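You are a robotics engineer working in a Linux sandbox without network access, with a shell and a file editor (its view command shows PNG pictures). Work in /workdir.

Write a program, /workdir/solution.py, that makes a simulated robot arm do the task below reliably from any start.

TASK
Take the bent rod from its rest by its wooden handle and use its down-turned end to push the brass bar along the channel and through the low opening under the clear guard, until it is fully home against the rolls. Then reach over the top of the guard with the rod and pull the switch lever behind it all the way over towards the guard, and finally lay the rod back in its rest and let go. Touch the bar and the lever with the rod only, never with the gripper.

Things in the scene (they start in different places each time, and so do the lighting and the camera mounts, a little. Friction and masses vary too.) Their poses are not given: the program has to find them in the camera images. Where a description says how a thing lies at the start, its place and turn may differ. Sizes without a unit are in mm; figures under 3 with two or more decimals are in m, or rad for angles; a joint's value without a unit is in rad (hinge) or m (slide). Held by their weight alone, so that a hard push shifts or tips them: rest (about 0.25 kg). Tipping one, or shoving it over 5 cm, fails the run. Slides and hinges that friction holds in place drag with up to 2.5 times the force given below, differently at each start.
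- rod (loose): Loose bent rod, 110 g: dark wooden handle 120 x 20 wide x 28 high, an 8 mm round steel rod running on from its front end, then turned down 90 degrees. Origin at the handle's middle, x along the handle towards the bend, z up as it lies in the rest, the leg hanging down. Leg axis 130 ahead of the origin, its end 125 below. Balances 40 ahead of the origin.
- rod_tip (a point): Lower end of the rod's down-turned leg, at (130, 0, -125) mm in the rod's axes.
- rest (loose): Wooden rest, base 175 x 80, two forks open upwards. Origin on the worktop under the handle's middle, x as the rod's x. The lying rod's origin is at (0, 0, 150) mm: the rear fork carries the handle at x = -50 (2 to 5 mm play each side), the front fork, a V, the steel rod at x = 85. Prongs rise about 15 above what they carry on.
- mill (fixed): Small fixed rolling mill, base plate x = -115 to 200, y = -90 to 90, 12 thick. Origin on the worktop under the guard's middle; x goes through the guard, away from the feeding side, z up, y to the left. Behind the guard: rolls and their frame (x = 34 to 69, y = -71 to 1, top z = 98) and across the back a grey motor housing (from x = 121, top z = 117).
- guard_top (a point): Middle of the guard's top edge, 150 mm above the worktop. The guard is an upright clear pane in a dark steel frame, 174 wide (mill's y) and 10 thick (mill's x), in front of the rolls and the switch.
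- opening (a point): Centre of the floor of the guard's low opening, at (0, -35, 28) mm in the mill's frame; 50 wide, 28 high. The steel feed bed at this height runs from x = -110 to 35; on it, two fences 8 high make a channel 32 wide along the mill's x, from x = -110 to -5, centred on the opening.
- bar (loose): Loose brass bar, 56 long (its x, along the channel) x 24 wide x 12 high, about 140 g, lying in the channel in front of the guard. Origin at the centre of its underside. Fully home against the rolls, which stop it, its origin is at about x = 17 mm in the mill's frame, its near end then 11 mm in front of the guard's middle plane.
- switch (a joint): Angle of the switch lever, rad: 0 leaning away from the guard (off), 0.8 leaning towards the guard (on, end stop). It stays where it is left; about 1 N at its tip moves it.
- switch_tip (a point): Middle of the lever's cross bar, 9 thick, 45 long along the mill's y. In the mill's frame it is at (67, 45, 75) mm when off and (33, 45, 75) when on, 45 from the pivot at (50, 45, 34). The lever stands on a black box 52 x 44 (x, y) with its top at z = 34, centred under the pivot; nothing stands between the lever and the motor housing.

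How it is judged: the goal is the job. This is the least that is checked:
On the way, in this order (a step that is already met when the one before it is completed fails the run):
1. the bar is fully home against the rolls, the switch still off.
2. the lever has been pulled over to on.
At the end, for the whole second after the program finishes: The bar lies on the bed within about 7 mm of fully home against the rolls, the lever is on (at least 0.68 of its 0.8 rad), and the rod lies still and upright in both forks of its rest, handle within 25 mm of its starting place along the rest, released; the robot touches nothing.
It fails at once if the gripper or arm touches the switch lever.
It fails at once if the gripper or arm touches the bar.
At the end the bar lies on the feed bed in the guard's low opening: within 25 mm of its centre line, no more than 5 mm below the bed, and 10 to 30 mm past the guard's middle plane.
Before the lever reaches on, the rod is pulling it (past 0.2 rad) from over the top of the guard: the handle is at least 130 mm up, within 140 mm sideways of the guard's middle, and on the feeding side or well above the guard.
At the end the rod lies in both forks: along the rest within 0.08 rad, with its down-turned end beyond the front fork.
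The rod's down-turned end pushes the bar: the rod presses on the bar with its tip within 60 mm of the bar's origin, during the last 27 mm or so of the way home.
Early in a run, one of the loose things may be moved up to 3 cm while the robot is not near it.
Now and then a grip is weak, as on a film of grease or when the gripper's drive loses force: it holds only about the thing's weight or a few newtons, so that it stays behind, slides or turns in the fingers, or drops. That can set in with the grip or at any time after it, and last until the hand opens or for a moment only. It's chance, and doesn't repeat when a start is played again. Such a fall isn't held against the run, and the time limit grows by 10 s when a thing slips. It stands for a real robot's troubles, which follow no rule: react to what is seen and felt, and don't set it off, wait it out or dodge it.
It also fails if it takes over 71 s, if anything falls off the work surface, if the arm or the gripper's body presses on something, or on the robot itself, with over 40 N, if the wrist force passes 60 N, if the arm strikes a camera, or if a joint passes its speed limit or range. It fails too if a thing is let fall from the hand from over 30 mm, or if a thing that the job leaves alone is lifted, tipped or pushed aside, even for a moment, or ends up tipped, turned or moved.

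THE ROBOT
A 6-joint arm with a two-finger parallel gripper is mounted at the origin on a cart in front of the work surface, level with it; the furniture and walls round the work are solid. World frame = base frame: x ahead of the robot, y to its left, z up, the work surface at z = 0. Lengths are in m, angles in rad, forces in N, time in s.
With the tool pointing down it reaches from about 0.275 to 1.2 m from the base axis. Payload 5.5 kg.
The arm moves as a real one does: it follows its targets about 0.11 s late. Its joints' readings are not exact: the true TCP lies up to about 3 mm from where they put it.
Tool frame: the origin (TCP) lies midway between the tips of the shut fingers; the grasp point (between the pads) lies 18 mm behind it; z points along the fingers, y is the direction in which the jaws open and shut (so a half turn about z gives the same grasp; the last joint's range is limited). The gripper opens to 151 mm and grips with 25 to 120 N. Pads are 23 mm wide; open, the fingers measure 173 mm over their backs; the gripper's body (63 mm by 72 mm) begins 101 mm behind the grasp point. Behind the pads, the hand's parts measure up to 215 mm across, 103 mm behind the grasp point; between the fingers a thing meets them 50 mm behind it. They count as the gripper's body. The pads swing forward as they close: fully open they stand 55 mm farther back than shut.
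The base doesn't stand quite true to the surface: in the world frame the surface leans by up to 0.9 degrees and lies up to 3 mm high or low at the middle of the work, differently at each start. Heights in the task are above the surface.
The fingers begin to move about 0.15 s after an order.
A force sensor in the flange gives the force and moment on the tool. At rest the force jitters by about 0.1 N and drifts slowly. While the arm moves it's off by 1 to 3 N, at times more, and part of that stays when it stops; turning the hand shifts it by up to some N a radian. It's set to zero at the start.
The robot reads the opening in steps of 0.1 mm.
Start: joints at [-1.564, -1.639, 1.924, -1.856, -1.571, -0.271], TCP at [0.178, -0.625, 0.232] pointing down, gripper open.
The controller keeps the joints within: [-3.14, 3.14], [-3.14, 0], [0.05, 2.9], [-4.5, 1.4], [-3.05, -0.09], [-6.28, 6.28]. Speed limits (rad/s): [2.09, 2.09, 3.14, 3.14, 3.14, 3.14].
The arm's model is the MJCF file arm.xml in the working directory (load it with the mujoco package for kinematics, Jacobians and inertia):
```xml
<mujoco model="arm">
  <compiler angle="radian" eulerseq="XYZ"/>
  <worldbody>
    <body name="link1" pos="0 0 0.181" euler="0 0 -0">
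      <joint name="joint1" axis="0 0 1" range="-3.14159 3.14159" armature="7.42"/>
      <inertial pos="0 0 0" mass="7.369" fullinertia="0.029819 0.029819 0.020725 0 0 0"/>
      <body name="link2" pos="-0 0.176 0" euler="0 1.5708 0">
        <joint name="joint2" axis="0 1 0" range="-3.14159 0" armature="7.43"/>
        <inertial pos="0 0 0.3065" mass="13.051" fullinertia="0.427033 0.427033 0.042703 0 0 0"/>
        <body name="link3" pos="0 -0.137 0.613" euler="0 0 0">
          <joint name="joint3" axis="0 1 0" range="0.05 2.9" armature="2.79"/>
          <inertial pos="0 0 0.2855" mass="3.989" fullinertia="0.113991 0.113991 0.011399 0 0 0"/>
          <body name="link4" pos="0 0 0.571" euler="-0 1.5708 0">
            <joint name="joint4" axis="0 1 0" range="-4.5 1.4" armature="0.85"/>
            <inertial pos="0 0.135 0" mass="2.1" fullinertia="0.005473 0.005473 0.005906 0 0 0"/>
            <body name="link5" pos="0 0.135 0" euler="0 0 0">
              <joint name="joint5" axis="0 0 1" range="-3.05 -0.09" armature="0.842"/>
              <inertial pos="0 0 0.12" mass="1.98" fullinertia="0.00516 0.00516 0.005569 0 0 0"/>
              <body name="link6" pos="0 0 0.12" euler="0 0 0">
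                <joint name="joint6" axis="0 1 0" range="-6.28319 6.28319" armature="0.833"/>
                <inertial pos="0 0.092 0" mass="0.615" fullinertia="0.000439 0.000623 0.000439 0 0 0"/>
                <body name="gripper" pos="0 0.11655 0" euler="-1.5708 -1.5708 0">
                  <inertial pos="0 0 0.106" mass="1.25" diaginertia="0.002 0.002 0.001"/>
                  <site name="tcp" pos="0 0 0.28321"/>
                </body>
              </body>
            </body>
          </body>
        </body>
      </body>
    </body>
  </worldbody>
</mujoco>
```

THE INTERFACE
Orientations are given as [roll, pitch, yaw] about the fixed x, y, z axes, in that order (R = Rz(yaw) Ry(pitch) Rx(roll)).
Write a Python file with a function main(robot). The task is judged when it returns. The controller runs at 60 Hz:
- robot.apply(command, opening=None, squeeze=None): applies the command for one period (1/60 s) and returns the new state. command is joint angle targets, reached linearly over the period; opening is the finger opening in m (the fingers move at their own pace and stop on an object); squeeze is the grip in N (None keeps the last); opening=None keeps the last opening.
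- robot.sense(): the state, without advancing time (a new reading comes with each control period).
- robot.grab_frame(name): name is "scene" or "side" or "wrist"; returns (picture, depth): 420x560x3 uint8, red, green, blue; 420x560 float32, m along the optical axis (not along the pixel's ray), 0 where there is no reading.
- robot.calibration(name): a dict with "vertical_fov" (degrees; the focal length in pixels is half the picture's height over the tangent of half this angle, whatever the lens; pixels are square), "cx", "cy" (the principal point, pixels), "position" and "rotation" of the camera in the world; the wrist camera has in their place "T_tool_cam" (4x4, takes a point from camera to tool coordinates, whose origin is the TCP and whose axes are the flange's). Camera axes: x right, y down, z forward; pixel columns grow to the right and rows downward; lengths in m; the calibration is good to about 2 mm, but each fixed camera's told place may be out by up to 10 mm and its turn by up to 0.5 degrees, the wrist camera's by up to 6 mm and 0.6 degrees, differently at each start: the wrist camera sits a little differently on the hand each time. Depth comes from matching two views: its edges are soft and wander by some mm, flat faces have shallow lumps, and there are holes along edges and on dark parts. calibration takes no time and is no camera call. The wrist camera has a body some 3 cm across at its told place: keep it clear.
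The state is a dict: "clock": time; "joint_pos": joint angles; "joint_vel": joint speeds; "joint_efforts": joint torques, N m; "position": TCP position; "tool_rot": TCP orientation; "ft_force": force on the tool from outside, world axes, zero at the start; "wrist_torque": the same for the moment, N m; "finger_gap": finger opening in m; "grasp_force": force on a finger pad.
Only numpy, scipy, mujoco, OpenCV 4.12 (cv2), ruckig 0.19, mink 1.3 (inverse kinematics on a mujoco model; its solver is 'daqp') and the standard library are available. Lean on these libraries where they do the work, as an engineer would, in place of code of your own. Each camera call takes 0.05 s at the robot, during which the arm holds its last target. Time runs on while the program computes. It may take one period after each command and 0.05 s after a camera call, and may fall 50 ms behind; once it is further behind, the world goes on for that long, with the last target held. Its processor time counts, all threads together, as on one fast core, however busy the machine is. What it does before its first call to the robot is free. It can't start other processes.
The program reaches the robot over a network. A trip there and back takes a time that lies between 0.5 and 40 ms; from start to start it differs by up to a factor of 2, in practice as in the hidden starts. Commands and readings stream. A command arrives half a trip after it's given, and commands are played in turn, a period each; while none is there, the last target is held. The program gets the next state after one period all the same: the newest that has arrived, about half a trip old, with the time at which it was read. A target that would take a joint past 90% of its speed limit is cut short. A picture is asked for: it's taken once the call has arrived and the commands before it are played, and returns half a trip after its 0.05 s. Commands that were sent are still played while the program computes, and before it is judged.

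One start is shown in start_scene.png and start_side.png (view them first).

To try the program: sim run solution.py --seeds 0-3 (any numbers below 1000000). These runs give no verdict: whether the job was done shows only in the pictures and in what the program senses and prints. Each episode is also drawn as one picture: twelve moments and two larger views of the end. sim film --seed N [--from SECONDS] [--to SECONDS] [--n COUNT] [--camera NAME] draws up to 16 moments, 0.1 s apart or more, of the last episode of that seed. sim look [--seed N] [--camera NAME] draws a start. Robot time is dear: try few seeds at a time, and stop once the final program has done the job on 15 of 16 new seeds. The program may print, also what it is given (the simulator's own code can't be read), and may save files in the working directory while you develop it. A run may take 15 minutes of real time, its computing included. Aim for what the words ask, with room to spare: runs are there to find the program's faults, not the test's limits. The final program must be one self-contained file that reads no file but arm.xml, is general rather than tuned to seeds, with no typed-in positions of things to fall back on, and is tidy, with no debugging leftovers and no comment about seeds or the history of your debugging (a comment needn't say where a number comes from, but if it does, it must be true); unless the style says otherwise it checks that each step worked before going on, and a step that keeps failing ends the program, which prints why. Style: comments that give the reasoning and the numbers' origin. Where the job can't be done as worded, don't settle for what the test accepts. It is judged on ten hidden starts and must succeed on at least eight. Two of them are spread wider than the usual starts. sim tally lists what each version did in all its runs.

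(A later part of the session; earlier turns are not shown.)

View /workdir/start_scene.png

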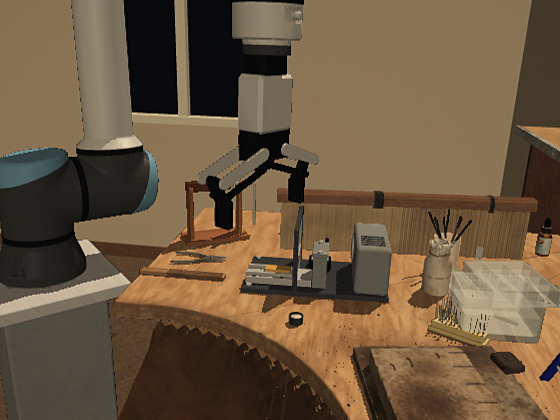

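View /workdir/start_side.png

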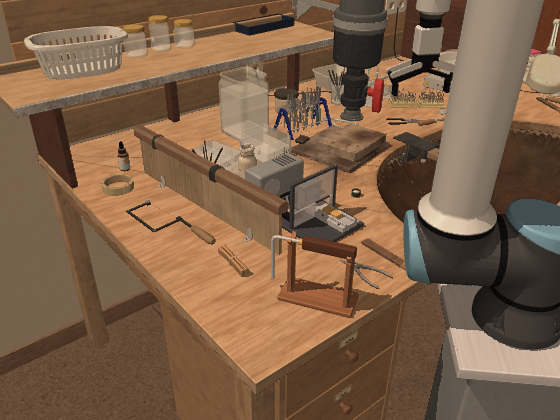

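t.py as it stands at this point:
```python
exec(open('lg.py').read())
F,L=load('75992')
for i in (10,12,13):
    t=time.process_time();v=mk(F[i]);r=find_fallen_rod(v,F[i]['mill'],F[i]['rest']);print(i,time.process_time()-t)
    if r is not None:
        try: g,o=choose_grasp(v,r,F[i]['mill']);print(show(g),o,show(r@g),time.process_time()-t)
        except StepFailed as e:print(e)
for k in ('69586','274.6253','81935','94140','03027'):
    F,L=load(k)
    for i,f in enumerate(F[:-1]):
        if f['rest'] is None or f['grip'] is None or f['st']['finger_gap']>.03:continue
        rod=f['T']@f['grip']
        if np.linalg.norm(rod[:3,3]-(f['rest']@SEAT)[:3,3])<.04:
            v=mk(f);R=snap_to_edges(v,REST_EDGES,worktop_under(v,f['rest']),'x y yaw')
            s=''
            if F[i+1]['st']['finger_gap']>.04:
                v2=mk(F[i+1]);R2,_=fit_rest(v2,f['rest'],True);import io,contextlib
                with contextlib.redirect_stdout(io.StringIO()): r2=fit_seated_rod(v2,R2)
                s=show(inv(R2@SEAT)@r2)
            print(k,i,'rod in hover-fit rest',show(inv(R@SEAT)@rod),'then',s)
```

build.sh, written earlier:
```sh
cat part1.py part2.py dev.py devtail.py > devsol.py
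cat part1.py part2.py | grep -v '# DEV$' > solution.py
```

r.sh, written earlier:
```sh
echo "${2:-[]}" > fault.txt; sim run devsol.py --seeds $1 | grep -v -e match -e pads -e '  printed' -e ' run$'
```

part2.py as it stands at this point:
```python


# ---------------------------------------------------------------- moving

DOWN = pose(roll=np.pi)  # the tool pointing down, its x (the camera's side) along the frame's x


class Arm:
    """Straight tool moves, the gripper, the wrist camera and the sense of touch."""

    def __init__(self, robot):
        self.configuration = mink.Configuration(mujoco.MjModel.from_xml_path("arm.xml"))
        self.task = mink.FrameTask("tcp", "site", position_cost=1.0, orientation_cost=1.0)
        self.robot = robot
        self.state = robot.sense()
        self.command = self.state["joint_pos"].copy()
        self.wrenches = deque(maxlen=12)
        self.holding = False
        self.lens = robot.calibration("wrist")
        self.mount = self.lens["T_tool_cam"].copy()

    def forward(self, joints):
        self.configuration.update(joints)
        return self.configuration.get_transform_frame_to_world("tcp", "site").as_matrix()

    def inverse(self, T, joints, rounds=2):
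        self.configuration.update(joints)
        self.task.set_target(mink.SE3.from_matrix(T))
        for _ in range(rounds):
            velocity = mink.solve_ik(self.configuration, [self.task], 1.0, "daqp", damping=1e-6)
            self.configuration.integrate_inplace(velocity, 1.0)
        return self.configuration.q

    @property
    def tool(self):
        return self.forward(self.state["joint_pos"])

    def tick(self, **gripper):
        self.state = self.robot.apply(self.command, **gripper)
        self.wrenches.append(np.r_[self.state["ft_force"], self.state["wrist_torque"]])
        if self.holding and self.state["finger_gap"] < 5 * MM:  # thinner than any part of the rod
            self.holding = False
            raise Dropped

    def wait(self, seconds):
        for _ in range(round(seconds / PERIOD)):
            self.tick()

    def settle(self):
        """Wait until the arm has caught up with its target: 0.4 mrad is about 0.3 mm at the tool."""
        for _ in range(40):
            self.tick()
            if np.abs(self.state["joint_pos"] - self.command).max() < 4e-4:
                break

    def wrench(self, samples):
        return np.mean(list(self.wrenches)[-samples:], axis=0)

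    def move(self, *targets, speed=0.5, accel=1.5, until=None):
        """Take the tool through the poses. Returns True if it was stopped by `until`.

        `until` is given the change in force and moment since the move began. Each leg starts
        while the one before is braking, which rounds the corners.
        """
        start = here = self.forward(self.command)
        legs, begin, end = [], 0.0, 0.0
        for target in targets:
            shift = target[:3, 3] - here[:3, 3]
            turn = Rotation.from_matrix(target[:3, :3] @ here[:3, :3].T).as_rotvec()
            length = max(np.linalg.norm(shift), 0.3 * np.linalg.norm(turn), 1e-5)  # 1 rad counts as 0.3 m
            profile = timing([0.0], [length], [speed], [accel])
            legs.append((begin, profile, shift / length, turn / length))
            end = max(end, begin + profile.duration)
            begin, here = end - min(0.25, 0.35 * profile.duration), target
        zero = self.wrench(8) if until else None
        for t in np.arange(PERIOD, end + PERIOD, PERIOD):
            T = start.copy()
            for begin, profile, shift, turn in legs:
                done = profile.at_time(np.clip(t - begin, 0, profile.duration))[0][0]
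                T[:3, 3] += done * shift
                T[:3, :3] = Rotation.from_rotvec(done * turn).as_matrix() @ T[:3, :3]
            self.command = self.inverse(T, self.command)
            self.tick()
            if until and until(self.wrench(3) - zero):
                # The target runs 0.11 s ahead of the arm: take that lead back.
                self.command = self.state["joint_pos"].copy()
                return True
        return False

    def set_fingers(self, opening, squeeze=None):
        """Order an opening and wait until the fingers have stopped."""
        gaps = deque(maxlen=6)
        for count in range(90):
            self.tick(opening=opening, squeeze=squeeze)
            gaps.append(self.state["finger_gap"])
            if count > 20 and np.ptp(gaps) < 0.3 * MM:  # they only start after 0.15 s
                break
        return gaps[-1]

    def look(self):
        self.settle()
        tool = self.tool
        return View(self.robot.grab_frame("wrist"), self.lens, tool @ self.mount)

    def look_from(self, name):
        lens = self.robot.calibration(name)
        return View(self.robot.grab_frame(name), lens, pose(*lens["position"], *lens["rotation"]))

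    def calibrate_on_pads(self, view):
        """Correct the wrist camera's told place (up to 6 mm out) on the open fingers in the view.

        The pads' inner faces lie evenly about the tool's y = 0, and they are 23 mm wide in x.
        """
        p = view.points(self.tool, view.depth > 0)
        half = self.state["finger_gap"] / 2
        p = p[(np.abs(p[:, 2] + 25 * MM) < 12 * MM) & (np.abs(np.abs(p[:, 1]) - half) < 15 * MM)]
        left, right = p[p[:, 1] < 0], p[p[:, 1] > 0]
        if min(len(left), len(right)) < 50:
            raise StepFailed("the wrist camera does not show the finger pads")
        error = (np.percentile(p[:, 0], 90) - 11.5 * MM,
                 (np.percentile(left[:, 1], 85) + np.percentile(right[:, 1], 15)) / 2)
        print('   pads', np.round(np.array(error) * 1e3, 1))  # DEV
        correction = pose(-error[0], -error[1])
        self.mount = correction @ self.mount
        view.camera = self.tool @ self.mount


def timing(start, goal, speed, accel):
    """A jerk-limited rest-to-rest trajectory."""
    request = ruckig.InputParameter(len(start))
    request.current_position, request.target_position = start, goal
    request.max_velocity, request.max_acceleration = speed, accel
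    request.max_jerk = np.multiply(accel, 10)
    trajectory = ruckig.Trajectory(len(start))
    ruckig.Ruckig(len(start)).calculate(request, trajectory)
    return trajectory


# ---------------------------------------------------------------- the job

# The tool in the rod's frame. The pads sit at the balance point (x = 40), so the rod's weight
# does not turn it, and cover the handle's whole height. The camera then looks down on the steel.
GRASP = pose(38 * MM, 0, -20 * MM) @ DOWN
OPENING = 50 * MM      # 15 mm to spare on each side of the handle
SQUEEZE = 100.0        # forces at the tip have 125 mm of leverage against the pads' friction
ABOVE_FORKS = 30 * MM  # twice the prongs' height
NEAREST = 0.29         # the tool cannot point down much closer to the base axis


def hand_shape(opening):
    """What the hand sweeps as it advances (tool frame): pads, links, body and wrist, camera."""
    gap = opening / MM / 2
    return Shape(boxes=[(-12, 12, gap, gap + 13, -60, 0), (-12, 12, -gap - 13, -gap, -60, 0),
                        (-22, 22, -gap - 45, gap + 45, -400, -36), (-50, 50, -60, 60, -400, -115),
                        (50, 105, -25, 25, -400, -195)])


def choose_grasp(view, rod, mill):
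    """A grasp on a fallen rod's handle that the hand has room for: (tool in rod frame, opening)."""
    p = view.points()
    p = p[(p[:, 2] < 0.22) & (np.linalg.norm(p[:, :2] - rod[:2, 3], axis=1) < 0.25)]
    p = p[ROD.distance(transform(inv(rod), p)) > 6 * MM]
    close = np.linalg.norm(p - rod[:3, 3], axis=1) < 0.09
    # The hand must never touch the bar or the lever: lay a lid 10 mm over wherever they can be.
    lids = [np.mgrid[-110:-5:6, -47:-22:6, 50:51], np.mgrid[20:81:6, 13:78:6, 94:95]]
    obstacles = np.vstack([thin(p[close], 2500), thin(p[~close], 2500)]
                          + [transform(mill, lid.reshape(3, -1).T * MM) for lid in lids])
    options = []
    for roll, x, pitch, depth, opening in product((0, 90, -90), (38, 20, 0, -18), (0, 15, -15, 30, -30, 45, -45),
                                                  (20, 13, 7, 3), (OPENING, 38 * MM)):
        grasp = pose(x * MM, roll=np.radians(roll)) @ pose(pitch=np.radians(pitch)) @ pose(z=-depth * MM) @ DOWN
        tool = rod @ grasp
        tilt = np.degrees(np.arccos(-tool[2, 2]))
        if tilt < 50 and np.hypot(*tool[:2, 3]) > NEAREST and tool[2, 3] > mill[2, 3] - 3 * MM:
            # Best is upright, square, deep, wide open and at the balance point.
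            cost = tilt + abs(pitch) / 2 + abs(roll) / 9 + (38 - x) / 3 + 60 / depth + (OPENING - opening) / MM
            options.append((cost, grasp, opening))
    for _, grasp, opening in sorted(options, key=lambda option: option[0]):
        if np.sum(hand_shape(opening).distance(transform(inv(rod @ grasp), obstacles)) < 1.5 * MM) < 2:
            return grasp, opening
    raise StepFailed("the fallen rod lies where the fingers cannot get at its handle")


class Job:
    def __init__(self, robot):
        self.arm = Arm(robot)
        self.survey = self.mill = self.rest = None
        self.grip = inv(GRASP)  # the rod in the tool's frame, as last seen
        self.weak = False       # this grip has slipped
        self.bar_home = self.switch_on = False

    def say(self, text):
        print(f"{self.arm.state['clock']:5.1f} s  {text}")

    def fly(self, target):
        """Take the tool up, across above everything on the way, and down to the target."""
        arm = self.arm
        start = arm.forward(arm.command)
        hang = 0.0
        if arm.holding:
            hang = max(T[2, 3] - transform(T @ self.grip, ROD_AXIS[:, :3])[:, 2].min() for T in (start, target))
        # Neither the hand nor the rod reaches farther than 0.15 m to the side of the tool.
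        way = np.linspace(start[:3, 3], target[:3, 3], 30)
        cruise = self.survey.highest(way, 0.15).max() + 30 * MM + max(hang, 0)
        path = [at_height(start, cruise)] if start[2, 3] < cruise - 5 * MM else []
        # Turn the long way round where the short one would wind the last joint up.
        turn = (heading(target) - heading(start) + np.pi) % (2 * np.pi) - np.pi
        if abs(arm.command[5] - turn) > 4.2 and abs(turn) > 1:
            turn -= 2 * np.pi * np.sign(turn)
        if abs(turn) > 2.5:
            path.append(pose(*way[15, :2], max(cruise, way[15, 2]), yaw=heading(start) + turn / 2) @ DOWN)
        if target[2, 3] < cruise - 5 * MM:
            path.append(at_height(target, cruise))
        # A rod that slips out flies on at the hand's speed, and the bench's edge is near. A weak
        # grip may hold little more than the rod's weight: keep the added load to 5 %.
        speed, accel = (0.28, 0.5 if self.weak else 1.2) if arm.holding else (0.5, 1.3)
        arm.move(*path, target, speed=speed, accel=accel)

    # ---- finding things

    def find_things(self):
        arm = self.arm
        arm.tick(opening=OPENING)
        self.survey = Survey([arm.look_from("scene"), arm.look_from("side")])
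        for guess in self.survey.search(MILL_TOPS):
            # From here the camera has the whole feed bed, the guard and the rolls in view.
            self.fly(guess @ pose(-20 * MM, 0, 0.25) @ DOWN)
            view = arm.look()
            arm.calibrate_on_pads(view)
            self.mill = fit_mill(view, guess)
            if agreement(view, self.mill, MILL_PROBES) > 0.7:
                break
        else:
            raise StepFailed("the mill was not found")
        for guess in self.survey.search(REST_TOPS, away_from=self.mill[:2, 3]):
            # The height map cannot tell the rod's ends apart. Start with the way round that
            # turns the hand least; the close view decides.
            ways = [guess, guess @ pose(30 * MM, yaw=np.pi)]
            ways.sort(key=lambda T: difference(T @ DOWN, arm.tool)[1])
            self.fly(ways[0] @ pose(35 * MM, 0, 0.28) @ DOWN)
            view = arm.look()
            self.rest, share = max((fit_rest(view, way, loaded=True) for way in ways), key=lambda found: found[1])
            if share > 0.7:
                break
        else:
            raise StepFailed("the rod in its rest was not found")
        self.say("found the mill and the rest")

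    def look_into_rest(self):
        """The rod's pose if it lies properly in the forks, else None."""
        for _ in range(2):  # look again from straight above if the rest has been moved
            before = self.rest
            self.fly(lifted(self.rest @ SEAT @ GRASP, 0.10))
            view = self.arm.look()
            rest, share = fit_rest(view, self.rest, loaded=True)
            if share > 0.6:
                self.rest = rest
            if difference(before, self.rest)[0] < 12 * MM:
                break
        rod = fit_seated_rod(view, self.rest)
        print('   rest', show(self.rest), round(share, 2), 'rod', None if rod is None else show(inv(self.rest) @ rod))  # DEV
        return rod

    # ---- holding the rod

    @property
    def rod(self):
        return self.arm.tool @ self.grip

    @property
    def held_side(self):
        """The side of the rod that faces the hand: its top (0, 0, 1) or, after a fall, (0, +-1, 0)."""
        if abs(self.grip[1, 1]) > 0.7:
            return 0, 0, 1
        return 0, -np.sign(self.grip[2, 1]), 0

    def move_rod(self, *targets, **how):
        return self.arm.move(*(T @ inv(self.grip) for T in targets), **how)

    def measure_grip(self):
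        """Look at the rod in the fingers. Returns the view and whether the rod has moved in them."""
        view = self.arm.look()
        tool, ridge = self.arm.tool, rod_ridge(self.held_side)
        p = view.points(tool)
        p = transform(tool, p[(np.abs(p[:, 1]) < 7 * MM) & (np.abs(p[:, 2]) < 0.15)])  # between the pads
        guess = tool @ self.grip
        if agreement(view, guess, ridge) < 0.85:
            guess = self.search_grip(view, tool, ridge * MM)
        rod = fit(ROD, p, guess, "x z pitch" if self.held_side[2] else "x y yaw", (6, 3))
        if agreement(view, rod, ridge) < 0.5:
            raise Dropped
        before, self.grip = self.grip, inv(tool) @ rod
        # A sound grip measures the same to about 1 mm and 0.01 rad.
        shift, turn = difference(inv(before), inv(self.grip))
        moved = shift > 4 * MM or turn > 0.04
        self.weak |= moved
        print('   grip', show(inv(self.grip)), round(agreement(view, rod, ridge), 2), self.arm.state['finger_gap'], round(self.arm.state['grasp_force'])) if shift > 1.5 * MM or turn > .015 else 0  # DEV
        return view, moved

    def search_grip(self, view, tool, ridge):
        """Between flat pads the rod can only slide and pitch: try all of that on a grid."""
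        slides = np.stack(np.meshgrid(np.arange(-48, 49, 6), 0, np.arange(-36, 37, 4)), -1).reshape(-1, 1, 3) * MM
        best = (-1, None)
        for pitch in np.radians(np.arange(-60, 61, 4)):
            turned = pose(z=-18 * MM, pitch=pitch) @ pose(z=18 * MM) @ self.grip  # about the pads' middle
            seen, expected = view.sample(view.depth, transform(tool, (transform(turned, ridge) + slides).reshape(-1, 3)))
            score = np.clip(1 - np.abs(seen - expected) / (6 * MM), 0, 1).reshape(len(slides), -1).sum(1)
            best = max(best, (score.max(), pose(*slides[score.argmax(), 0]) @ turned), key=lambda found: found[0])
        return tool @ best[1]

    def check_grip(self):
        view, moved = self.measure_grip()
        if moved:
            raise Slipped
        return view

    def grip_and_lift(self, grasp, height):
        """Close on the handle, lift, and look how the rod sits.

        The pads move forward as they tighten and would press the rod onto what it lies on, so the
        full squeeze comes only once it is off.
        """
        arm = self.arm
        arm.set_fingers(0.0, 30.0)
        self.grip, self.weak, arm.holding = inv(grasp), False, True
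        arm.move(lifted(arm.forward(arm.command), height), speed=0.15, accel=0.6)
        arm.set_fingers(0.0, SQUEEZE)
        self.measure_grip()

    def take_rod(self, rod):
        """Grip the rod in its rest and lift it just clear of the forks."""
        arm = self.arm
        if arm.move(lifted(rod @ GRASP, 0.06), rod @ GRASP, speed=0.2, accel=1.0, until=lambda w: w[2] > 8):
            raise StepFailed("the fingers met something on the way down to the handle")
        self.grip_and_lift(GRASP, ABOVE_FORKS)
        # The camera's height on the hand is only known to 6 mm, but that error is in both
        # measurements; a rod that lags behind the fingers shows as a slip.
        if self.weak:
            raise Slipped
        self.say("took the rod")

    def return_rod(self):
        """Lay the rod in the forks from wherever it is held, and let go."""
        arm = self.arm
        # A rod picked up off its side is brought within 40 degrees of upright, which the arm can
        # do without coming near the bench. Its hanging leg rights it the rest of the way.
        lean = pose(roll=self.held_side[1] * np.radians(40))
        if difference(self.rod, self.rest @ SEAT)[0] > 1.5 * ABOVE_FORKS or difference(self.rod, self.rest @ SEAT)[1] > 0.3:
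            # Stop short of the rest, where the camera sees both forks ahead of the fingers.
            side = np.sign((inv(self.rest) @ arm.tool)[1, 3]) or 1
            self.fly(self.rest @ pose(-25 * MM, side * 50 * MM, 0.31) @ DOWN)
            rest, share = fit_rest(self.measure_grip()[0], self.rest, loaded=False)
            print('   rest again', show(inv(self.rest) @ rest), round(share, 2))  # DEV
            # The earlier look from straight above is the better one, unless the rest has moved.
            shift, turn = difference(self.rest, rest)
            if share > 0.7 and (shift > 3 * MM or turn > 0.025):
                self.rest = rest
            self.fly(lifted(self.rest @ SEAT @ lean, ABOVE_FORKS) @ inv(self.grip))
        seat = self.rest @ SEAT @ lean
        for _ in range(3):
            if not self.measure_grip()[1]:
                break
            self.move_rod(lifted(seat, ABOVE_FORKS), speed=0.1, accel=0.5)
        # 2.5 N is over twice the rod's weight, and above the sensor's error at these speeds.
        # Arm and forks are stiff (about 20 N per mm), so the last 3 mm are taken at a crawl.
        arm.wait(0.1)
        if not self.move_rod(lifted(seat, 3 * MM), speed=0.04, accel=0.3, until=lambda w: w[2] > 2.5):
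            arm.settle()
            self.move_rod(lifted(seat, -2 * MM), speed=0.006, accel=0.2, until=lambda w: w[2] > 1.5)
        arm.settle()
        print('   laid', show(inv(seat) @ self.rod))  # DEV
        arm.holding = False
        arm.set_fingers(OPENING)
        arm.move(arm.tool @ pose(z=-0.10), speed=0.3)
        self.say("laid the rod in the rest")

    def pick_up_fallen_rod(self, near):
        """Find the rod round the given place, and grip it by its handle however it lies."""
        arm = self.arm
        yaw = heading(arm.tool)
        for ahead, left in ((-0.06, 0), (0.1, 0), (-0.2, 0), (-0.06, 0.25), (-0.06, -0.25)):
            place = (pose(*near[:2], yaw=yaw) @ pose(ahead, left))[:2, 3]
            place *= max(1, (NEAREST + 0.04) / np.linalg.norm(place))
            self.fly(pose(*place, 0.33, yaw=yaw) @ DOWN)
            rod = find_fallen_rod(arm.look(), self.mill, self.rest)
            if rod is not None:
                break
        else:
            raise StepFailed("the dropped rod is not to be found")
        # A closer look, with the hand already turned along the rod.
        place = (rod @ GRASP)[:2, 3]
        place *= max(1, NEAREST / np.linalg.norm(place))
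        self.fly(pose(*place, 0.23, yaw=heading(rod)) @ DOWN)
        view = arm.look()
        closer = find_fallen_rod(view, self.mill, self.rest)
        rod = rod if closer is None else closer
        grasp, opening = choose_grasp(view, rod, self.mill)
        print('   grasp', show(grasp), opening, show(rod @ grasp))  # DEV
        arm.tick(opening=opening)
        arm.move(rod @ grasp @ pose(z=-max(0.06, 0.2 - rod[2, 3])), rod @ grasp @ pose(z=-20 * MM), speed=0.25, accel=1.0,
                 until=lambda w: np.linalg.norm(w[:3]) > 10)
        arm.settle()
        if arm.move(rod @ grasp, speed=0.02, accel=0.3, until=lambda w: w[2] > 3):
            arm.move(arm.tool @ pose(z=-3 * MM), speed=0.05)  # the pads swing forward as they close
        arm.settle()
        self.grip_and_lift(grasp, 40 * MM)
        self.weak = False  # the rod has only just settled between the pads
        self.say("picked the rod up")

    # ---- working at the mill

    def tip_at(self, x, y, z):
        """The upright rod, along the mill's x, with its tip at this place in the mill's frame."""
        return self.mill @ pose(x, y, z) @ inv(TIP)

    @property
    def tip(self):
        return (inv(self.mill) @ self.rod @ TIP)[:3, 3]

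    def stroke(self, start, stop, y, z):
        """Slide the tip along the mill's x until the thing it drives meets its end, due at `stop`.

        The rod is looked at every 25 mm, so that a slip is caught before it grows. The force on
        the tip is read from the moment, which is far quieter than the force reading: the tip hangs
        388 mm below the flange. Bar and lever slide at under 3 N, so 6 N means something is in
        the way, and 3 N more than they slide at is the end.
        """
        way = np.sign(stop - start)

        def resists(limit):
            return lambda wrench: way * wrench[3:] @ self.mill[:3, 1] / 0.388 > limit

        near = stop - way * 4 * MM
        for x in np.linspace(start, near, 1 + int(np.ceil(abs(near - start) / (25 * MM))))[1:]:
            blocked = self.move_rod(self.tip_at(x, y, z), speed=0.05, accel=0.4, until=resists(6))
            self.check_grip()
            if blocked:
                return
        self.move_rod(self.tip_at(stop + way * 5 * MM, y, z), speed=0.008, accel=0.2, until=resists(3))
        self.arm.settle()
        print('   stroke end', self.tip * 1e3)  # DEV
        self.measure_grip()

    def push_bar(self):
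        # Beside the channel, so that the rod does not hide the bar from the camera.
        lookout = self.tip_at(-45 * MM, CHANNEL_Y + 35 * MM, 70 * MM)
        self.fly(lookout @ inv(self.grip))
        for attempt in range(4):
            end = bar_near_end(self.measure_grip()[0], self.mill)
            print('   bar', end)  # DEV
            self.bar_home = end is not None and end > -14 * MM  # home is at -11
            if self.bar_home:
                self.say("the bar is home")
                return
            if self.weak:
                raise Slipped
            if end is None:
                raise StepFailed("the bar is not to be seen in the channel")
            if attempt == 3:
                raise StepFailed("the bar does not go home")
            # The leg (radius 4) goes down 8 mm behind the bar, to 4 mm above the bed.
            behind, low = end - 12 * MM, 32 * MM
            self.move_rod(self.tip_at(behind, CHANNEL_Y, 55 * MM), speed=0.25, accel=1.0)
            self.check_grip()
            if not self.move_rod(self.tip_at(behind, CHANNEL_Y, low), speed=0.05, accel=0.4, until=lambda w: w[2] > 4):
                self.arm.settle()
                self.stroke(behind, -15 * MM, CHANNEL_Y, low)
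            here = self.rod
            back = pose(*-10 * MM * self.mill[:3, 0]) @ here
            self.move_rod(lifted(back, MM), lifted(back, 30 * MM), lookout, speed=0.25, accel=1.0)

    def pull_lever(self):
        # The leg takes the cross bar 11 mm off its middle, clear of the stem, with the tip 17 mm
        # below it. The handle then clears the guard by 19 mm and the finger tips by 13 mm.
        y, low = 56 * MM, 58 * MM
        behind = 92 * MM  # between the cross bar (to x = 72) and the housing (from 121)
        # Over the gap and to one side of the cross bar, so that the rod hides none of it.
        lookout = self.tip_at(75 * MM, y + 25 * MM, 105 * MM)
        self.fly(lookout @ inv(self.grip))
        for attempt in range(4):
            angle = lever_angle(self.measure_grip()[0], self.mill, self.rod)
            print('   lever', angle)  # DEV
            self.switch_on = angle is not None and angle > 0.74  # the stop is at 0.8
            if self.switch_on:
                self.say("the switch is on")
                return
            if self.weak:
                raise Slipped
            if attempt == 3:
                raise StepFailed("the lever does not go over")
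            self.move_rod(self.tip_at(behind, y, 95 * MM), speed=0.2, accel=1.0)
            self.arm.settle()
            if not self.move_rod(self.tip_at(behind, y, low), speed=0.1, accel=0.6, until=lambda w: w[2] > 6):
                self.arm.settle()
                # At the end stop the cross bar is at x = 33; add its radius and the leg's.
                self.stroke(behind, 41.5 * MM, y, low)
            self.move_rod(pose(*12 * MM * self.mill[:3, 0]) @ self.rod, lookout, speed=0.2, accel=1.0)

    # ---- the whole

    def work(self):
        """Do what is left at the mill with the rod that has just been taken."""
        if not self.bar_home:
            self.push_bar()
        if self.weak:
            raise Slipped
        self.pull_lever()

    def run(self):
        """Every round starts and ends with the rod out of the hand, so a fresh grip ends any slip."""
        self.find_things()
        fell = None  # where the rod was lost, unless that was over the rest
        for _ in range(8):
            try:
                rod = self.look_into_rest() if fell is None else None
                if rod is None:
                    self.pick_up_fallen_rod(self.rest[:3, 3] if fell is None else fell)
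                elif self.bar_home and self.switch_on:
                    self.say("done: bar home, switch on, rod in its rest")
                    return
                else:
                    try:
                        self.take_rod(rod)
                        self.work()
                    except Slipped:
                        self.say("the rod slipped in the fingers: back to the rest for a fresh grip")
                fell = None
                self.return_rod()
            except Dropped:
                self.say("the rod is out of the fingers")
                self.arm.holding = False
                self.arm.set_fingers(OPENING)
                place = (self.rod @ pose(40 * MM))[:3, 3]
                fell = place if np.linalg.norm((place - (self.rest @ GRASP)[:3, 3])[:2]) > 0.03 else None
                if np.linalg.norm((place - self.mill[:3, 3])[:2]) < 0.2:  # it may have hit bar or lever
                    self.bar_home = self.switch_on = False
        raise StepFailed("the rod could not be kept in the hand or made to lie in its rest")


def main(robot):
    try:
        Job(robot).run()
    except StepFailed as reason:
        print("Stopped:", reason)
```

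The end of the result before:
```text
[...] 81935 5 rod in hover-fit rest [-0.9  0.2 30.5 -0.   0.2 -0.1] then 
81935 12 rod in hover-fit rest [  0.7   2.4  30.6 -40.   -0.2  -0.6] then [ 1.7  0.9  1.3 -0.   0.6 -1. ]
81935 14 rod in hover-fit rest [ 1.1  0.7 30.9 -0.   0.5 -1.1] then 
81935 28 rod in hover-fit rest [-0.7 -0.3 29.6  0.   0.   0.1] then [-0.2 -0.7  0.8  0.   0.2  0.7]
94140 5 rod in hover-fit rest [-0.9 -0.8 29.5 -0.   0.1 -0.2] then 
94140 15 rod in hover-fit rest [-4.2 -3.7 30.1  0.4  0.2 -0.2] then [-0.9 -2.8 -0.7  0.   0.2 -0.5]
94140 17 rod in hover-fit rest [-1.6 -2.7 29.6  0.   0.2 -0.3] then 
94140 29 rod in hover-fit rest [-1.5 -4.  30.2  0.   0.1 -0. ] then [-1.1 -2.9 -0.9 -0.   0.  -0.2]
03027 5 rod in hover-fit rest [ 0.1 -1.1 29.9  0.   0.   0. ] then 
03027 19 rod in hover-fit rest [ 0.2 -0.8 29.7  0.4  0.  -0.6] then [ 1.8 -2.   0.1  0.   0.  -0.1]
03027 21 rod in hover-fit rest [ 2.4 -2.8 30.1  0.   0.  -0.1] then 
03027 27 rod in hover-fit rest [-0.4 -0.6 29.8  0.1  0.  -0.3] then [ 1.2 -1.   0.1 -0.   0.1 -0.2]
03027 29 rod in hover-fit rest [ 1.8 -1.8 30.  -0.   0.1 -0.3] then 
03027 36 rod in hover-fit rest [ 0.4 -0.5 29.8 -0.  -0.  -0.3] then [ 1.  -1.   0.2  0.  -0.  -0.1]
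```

```bash
cd /workdir; python - <<'E'
s=open('part2.py').read()
def rep(a,b):
    global s
    assert s.count(a)==1,(s.count(a),a)
    s=s.replace(a,b)
a=s.index("    def return_rod(self):");b=s.index("    def pick_up_fallen_rod")
s=s[:a]+'''    def return_rod(self):
        """Lay the rod in the forks from wherever it is held, and let go."""
        arm = self.arm
        # A rod picked up off its side is brought within 40 degrees of upright, which the arm can
        # do without coming near the bench. Its hanging leg rights it the rest of the way.
        seat = SEAT @ pose(roll=self.held_side[1] * np.radians(40))
        shift, turn = difference(self.rod, self.rest @ seat)
        if shift > 1.5 * ABOVE_FORKS or turn > 0.3:
            # Stop short of the rest, with both forks in view, to see whether it has been moved.
            # From this far the camera's tilt alone accounts for up to about 4 mm.
            side = np.copysign(1, (inv(self.rest) @ arm.tool)[1, 3])
            self.fly(self.rest @ pose(-25 * MM, side * 60 * MM, 0.31) @ DOWN)
            rest, share = fit_rest(self.measure_grip()[0], self.rest, loaded=False)
            print('   rest again', show(inv(self.rest) @ rest), round(share, 2))  # DEV
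            if share < 0.5:
                raise StepFailed("the rest is not standing where the rod was taken from it")
            shift, turn = difference(self.rest, rest)
            if shift > 5 * MM or turn > 0.03:
                self.rest = rest
            self.fly(lifted(self.rest @ seat, ABOVE_FORKS) @ inv(self.grip))
        for _ in range(3):
            view, moved = self.measure_grip()
            if not moved:
                break
            self.move_rod(lifted(self.rest @ seat, ABOVE_FORKS), speed=0.1, accel=0.5)
        # Rod and rest in one picture: no calibration error comes between them.
        rest = snap_to_edges(view, REST_EDGES, worktop_under(view, self.rest), "x y yaw")
        print('   rest at hover', show(inv(self.rest) @ rest))  # DEV
        shift, turn = difference(self.rest, rest)
        seat = (rest if shift < 8 * MM and turn < 0.04 else self.rest) @ seat
        # Line up while still above the prongs. 2.5 N is over twice the rod's weight and above the
        # sensor's error at this speed. Arm and forks are stiff, so the last 3 mm are a crawl.
        path = [lifted(seat, h) for h in (20 * MM, 3 * MM) if h < max(self.rod[2, 3] - seat[2, 3], 4 * MM)]
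        if not self.move_rod(*path, speed=0.05, accel=0.4, until=lambda w: w[2] > 2.5):
            arm.settle()
            self.move_rod(lifted(seat, -2 * MM), speed=0.006, accel=0.2, until=lambda w: w[2] > 1.5)
        arm.settle()
        print('   laid', show(inv(seat) @ self.rod))  # DEV
        arm.release()
        arm.move(arm.tool @ pose(z=-0.10), speed=0.3)
        self.say("laid the rod in the rest")

'''+s[b:]
rep('''    def look(self):''','''    def release(self):
        self.holding = False
        self.set_fingers(OPENING)

    def look(self):''')
rep('''OPENING = 50 * MM      # 15 mm to spare on each side of the handle
''','')
rep('''along the frame's x
''','''along the frame's x
OPENING = 50 * MM        # 15 mm to spare on each side of the handle
''')
rep('''            raise Dropped

    def wait(self, seconds):
        for _ in range(round(seconds / PERIOD)):
            self.tick()
''','''            raise Dropped
        if np.linalg.norm(self.wrench(3)[:3]) > 50:  # the wrist may take 60 N
            raise StepFailed("the hand ran into something")
''')
rep('''            if share > 0.7:
                break
        else:
            raise StepFailed("the rod in its rest was not found")''','''            if share > 0.7 and agreement(view, self.rest @ SEAT, rod_ridge((0, 0, 1))) > 0.5:
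                break
        else:
            raise StepFailed("the rod in its rest was not found")''')
rep('''        self.grip_and_lift(GRASP, ABOVE_FORKS)
        # The camera's height on the hand is only known to 6 mm, but that error is in both
        # measurements; a rod that lags behind the fingers shows as a slip.
        if self.weak:
''','''        self.grip_and_lift(GRASP, ABOVE_FORKS)
        if self.weak:  # the rod has not come along as it was gripped
''')
a=s.index("    def work(self):");b=s.index("def main(")
s=s[:a]+'''    def use_rod(self, rod):
        """Take the rod and do what is left to do at the mill, as far as the grip holds."""
        try:
            self.take_rod(rod)
            if not self.bar_home:
                self.push_bar()
            if not self.switch_on:
                if self.weak:
                    raise Slipped
                self.pull_lever()
        except Slipped:
            self.say("the rod slipped in the fingers: back to the rest for a fresh grip")

    def after_drop(self):
        """Open the hand. Returns where the rod was lost, or None if that was over the rest."""
        arm = self.arm
        self.say("the rod is out of the fingers")
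        arm.holding = False
        place = (self.rod @ pose(40 * MM))[:3, 3]
        if arm.set_fingers(0.0) > 5 * MM:
            # It still hangs there by some corner: lower it until it touches before letting go.
            floor = self.survey.highest(place[None], 0.06)[0] + 30 * MM
            arm.move(at_height(arm.tool, min(floor, arm.tool[2, 3])), speed=0.06, accel=0.4,
                     until=lambda w: w[2] > 2.5)
        arm.release()
        if np.linalg.norm((place - self.mill[:3, 3])[:2]) < 0.2:  # it may have hit the bar or the lever
            self.bar_home = self.switch_on = False
        return place if np.linalg.norm((place - (self.rest @ GRASP)[:3, 3])[:2]) > 0.03 else None

    def run(self):
        """Every round starts and ends with the rod out of the hand, so a slip gets a fresh grip."""
        self.find_things()
        fell = None
        for _ in range(7):
            try:
                rod = self.look_into_rest() if fell is None else None
                if rod is None:
                    self.pick_up_fallen_rod(self.rest[:3, 3] if fell is None else fell)
                else:
                    shift, turn = difference(rod, self.rest @ SEAT)  # the task allows 25 mm, 0.08 rad
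                    if self.bar_home and self.switch_on and shift < 12 * MM and turn < 0.055:
                        self.say("done: bar home, switch on, rod in its rest")
                        return
                    self.use_rod(rod)
                fell = None
                self.return_rod()
            except Dropped:
                fell = self.after_drop()
        raise StepFailed("the rod could not be kept in the hand or made to lie in its rest")


'''+s[b:]
open('part2.py','w').write(s)
E
cat > t.py <<'E'
exec(open('lg.py').read())
import glob,io,contextlib
rng=np.random.default_rng(0)
for fn in sorted(glob.glob('data/run_*.pkl')):
    F,L=pickle.load(open(fn,'rb'));f=F[2];f['mount']=F[3]['mount'];v=mk(f);M=F[3]['mill'];o=[]
    for n in range(10):
        a=rng.uniform(0,6.3);r=rng.uniform(.01,.03)
        T=fit_mill(v,pose(*(M@pose(r*np.cos(a),r*np.sin(a)))[:2,3],yaw=heading(M)+rng.uniform(-.2,.2)));o.append(np.r_[show(inv(M)@T)[[0,1,5]],agreement(v,T,MILL_PROBES)])
    o=np.array(o);v=mk(F[3]);R=F[4]['rest'];q=[]
    for n in range(10):
        a=rng.uniform(0,6.3);r=rng.uniform(.02,.045)
        T,sh=fit_rest(v,pose(*(R@pose(r*np.cos(a),r*np.sin(a)))[:2,3],yaw=heading(R)+rng.uniform(-.25,.25)),True);q.append(np.r_[show(inv(R)@T)[[0,1,5]],sh,agreement(v,T@SEAT,rod_ridge((0,0,1)))])
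    q=np.array(q)
    print(fn,abs(o[:,:3]).max(0),o[:,3].min().round(2),'|',abs(q[:,:3]).max(0),q[:,3:].min(0))
E
export OMP_NUM_THREADS=1 OPENBLAS_NUM_THREADS=1; python t.py; sh build.sh; sh r.sh 10 "[[12.9,.8,.004]]"; sh r.sh 11 "[[6.55,.3,.03],[30.5,.35,.03]]"
```

```text
data/run_03027.pkl [0. 0. 0.] 0.84 | [0.1 0.2 0.2] [1.    0.914]
data/run_274.6253.pkl [0.1 0.  0.1] 0.79 | [0.4 2.3 2.6] [1.    0.972]
data/run_69586.pkl [0.1 0.1 0. ] 0.85 | [8.2 1.9 2. ] [1.    0.667]
data/run_75992.pkl [0.  0.1 0.1] 0.91 | [0.2 0.2 0.1] [1. 1.]
data/run_81935.pkl [0. 0. 0.] 0.94 | [0.3 0.4 0.4] [1. 1.]
data/run_94140.pkl [0.1 0.2 0. ] 0.76 | [0.3 0.  0.1] [1.    0.943]
seed 10: ran (25.67 s, 1.19 s of it while the program computed)
  peaks (forces smoothed over 0.04 s; joint_speed as a share of its limit): {'wrist_N': 26.18, 'joint_speed': 0.47}
      3.7 s  found the mill and the rest
       beside 0 1.0 [-51.825   0.167   0.317  83.175   0.418   0.088]
       rest [545.6  72.2  -0.8   0.3   0.5  -7.1] 1.0 rod [ -1.8   0.3 150.2  -0.    0.1   0.1]
      7.2 s  took the rod
       bar -0.067
     13.6 s  the rod is out of the fingers
       fallen [ 303.8 -170.7   18.9  -88.8    1.4    0.8] 0.75 1.0
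       fallen [ 304.1 -170.4   18.9  -88.8    1.4    0.6] 1.0 1.0
       fallen [ 303.9 -170.4   19.4  -88.4    1.3   -0.4] 0.88 1.0
       fallen [ 303.9 -170.3   19.4  -88.4    1.3   -0.4] 1.0 1.0
       grasp [ 38.   7.  -0. -90.   0.   0.] 0.05 [ 341.7 -170.5   11.5 -178.4    1.3   -0.4]
       grip [ 36.2   6.5  -0.  -90.    0.    0.1] 0.94 0.022692 106
     22.0 s  picked the rod up
       rest again [-7.4 -1.4 -0.2 -0.1  0.1  0.1] 0.36
    Stopped: the rest is not standing where the rod was taken from it
    log 75992
seed 10 drawn, picture: /workdir/pics/film_15_10.png
seed 11: stopped at 35.54 s: the force at the wrist passed 60 N (35.54 s, 1.35 s of it while the program computed)
  peaks (forces smoothed over 0.04 s; joint_speed as a share of its limit): {'wrist_N': 68.37, 'joint_speed': 0.41}
      3.5 s  found the mill and the rest
       beside 0 1.0 [-50.271   3.227   0.512  84.677  -0.498   0.53 ]
       rest [527.5 -86.8  -6.8  -1.1  -0.2  -0. ] 1.0 rod [ -0.3   1.8 150.5   0.   -0.   -1.6]
       grip [ 37.6  -0.    9.7 180.    0.1   0. ] 0.97 0.028548 0
      7.1 s  the rod slipped in the fingers: back to the rest for a fresh grip
       grip [ 37.4   0.   11.4 180.   -0.5   0. ] 1.0 0.008905999999999999 110
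       rest at hover [ 0.2  3.2  0.   0.   0.  -1.9]
       laid [ 0. -0.  1.  0. -0. -0.]
     10.1 s  laid the rod in the rest
       beside 0 1.0 [-50.137   4.151   0.483  84.808   0.314   0.393]
       rest [527.6 -87.   -6.7  -1.1  -0.2  -0.1] 1.0 rod [ -0.2   2.7 150.4  -0.    0.   -1.6]
     13.3 s  took the rod
       bar -0.07
       stroke end [-13.121 -34.981  31.56 ]
       bar -0.0115
     22.9 s  the bar is home
       lever 0.0827569278765728
       stroke end [39.712 55.971 58.17 ]
       lever 0.7963374293810246
     30.5 s  the switch is on
     31.2 s  the rod is out of the fingers
       fallen [ 559.8 -256.8    3.6  -97.2    0.1  -41.4] 0.78 0.78
       fallen [ 559.8 -256.8    3.6  -97.2    0.1  -41.4] 0.78 0.78
       fallen [ 750.  -216.4    4.5 -112.3    1.2  -40.9] 0.41 0.38
       fallen [ 750.1 -216.4    4.6 -111.5    1.2  -40.9] 0.41 0.38
       fallen [ 561.5 -255.     4.7  -94.8   -0.   -41.5] 1.0 1.0
       fallen [ 561.3 -255.     4.7  -94.8   -0.1  -41.4] 1.0 1.0
       grasp [-17.2   2.9  -0.  -90.    0.  -15. ] 0.038 [ 548.4 -243.7    1.8  175.   -15.   -40.2]
    ^^^^^^^^^^^^^^^^^^^^^^^^^^^^^^^^^^^^^^^^^^^^^^^^^^^^^^^^^^^^^^^^^^^^^^^^^^^^^^^^^^^^^^^^^^^^^^^^^
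                 until=lambda w: np.linalg.norm(w[:3]) > 10)
                 ^^^^^^^^^^^^^^^^^^^^^^^^^^^^^^^^^^^^^^^^^^^
      File "/workdir/devsol.py", line 513, in move
        self.tick()
        ~~~~~~~~~^^
      File "/workdir/devsol.py", line 471, in tick
        self.state = self.robot.apply(self.command, **gripper)
                     ~~~~~~~~~~~~~~~~^^^^^^^^^^^^^^^^^^^^^^^^^
      File "/workdir/devsol.py", line 1020, in apply
        st=s.r.apply(q,**k);s.log.append(dict(st,cmd=np.array(q)));s.last=st;return st
    Over: ended
seed 11 drawn, picture: /workdir/pics/film_16_11.png
```

```bash
cd /workdir; sim film --seed 11 --from 30.4 --to 35.5 --n 8 --camera scene; ls -t data | head -3; python - <<'E'
exec(open('lg.py').read())
import glob,os
fs=sorted(glob.glob('data/run_*'),key=os.path.getmtime)
F,L=load('75992');A=F[-2:];trace(L,F[-1]['mill'],19.6,21.3,4)
F,L=pickle.load(open(fs[-1],'rb'));print(fs[-1],F[-1]['st']['clock']);sheet(A+F[-2:],range(4));trace(L,F[-1]['mill'],35,36,2)
E
```

View /workdir/pics/m.png

View /workdir/pics/film_16_11.png

```text
picture: /workdir/pics/part_1_11.png
run_75992.pkl
run_03027.pkl
run_94140.pkl
19.61 [-145.7   92.8  -76.8] [ 2.2 -1.4  0.2] [ 0.02 -0.08  0.08] 50.0 0
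19.68 [-145.7   92.8  -78.1] [ 2.1 -1.3  0.2] [ 0.02 -0.08  0.09] 50.0 0
19.74 [-145.8   92.8  -79.5] [ 2.2 -1.6 -0.1] [ 0.03 -0.08  0.09] 50.0 0
19.81 [-145.8   92.8  -80.8] [ 1.8 -1.7  0.9] [ 0.02 -0.08  0.07] 50.0 0
19.88 [-145.9   92.8  -82.1] [ 1.7 -1.5  0.5] [ 0.02 -0.08  0.07] 50.0 0
19.94 [-145.9   92.9  -83.5] [ 2.5 -1.7  0.3] [ 0.01 -0.08  0.09] 50.0 0
20.01 [-145.9   92.9  -84.8] [ 2.7 -2.3  0.3] [ 0.02 -0.07  0.08] 50.0 0
20.07 [-146.    92.9  -86.1] [ 2.5 -1.1  0. ] [-0.01 -0.08  0.09] 50.0 0
20.14 [-146.    92.9  -87.5] [ 2.5 -0.8  0.3] [-0.01 -0.06  0.1 ] 50.0 0
20.21 [-146.    92.9  -88.8] [ 2.9 -1.3  1.1] [-0.02 -0.06  0.11] 50.0 0
20.27 [-146.1   92.9  -90.1] [ 2.6 -0.6  0.6] [-0.01 -0.08  0.09] 50.0 0
20.34 [-146.1   92.9  -91.5] [ 2.2 -1.2  0.2] [ 0.   -0.09  0.06] 50.0 0
20.41 [-146.2   92.9  -92.8] [ 2.2 -1.4  0.1] [ 0.01 -0.09  0.07] 50.0 0
20.48 [-146.2   92.9  -93.8] [ 2.5 -1.7  0.4] [-0.   -0.08  0.09] 50.0 0
20.54 [-146.3   92.9  -94.2] [ 2.3 -1.1  0.7] [-0.02 -0.07  0.08] 50.0 0
20.61 [-146.2   92.9  -94.3] [ 2.6 -1.3  0.9] [-0.02 -0.08  0.08] 50.0 0
20.68 [-146.2   92.9  -94.4] [ 2.3 -1.1  0.8] [-0.02 -0.09  0.07] 50.0 0
20.74 [-146.2   92.9  -94.4] [ 2.4 -1.3  1.2] [-0.01 -0.07  0.08] 50.0 0
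20.81 [-146.2   92.9  -94.3] [ 2.1 -1.4  0.7] [-0.01 -0.1   0.08] 42.3 0
20.88 [-146.2   92.9  -94.4] [-1.3  1.3  6.1] [1.42 1.69 0.02] 31.7 3
20.94 [-146.6   93.7  -94.2] [-11.2   6.3  22.6] [3.36 5.79 0.04] 26.8 29
21.01 [-146.6   93.7  -94.2] [-10.7   6.4  21.2] [3.39 5.51 0.02] 26.8 29
21.07 [-146.6   93.7  -94.2] [-10.6   6.2  21.1] [3.38 5.47 0.02] 26.8 29
21.14 [-146.7   93.7  -94.1] [-7.6  6.2 15.1] [ 3.15  4.16 -0.  ] 26.8 28
21.21 [-146.6   93.3  -93.2] [ 3.  -2.  -1.4] [-0.05 -0.1   0.09] 26.7 30
21.27 [-146.7   93.   -90.3] [ 2.6 -1.7 -2.2] [ 0.03 -0.07  0.1 ] 26.7 30
data/run_75992.pkl 24.2167
```

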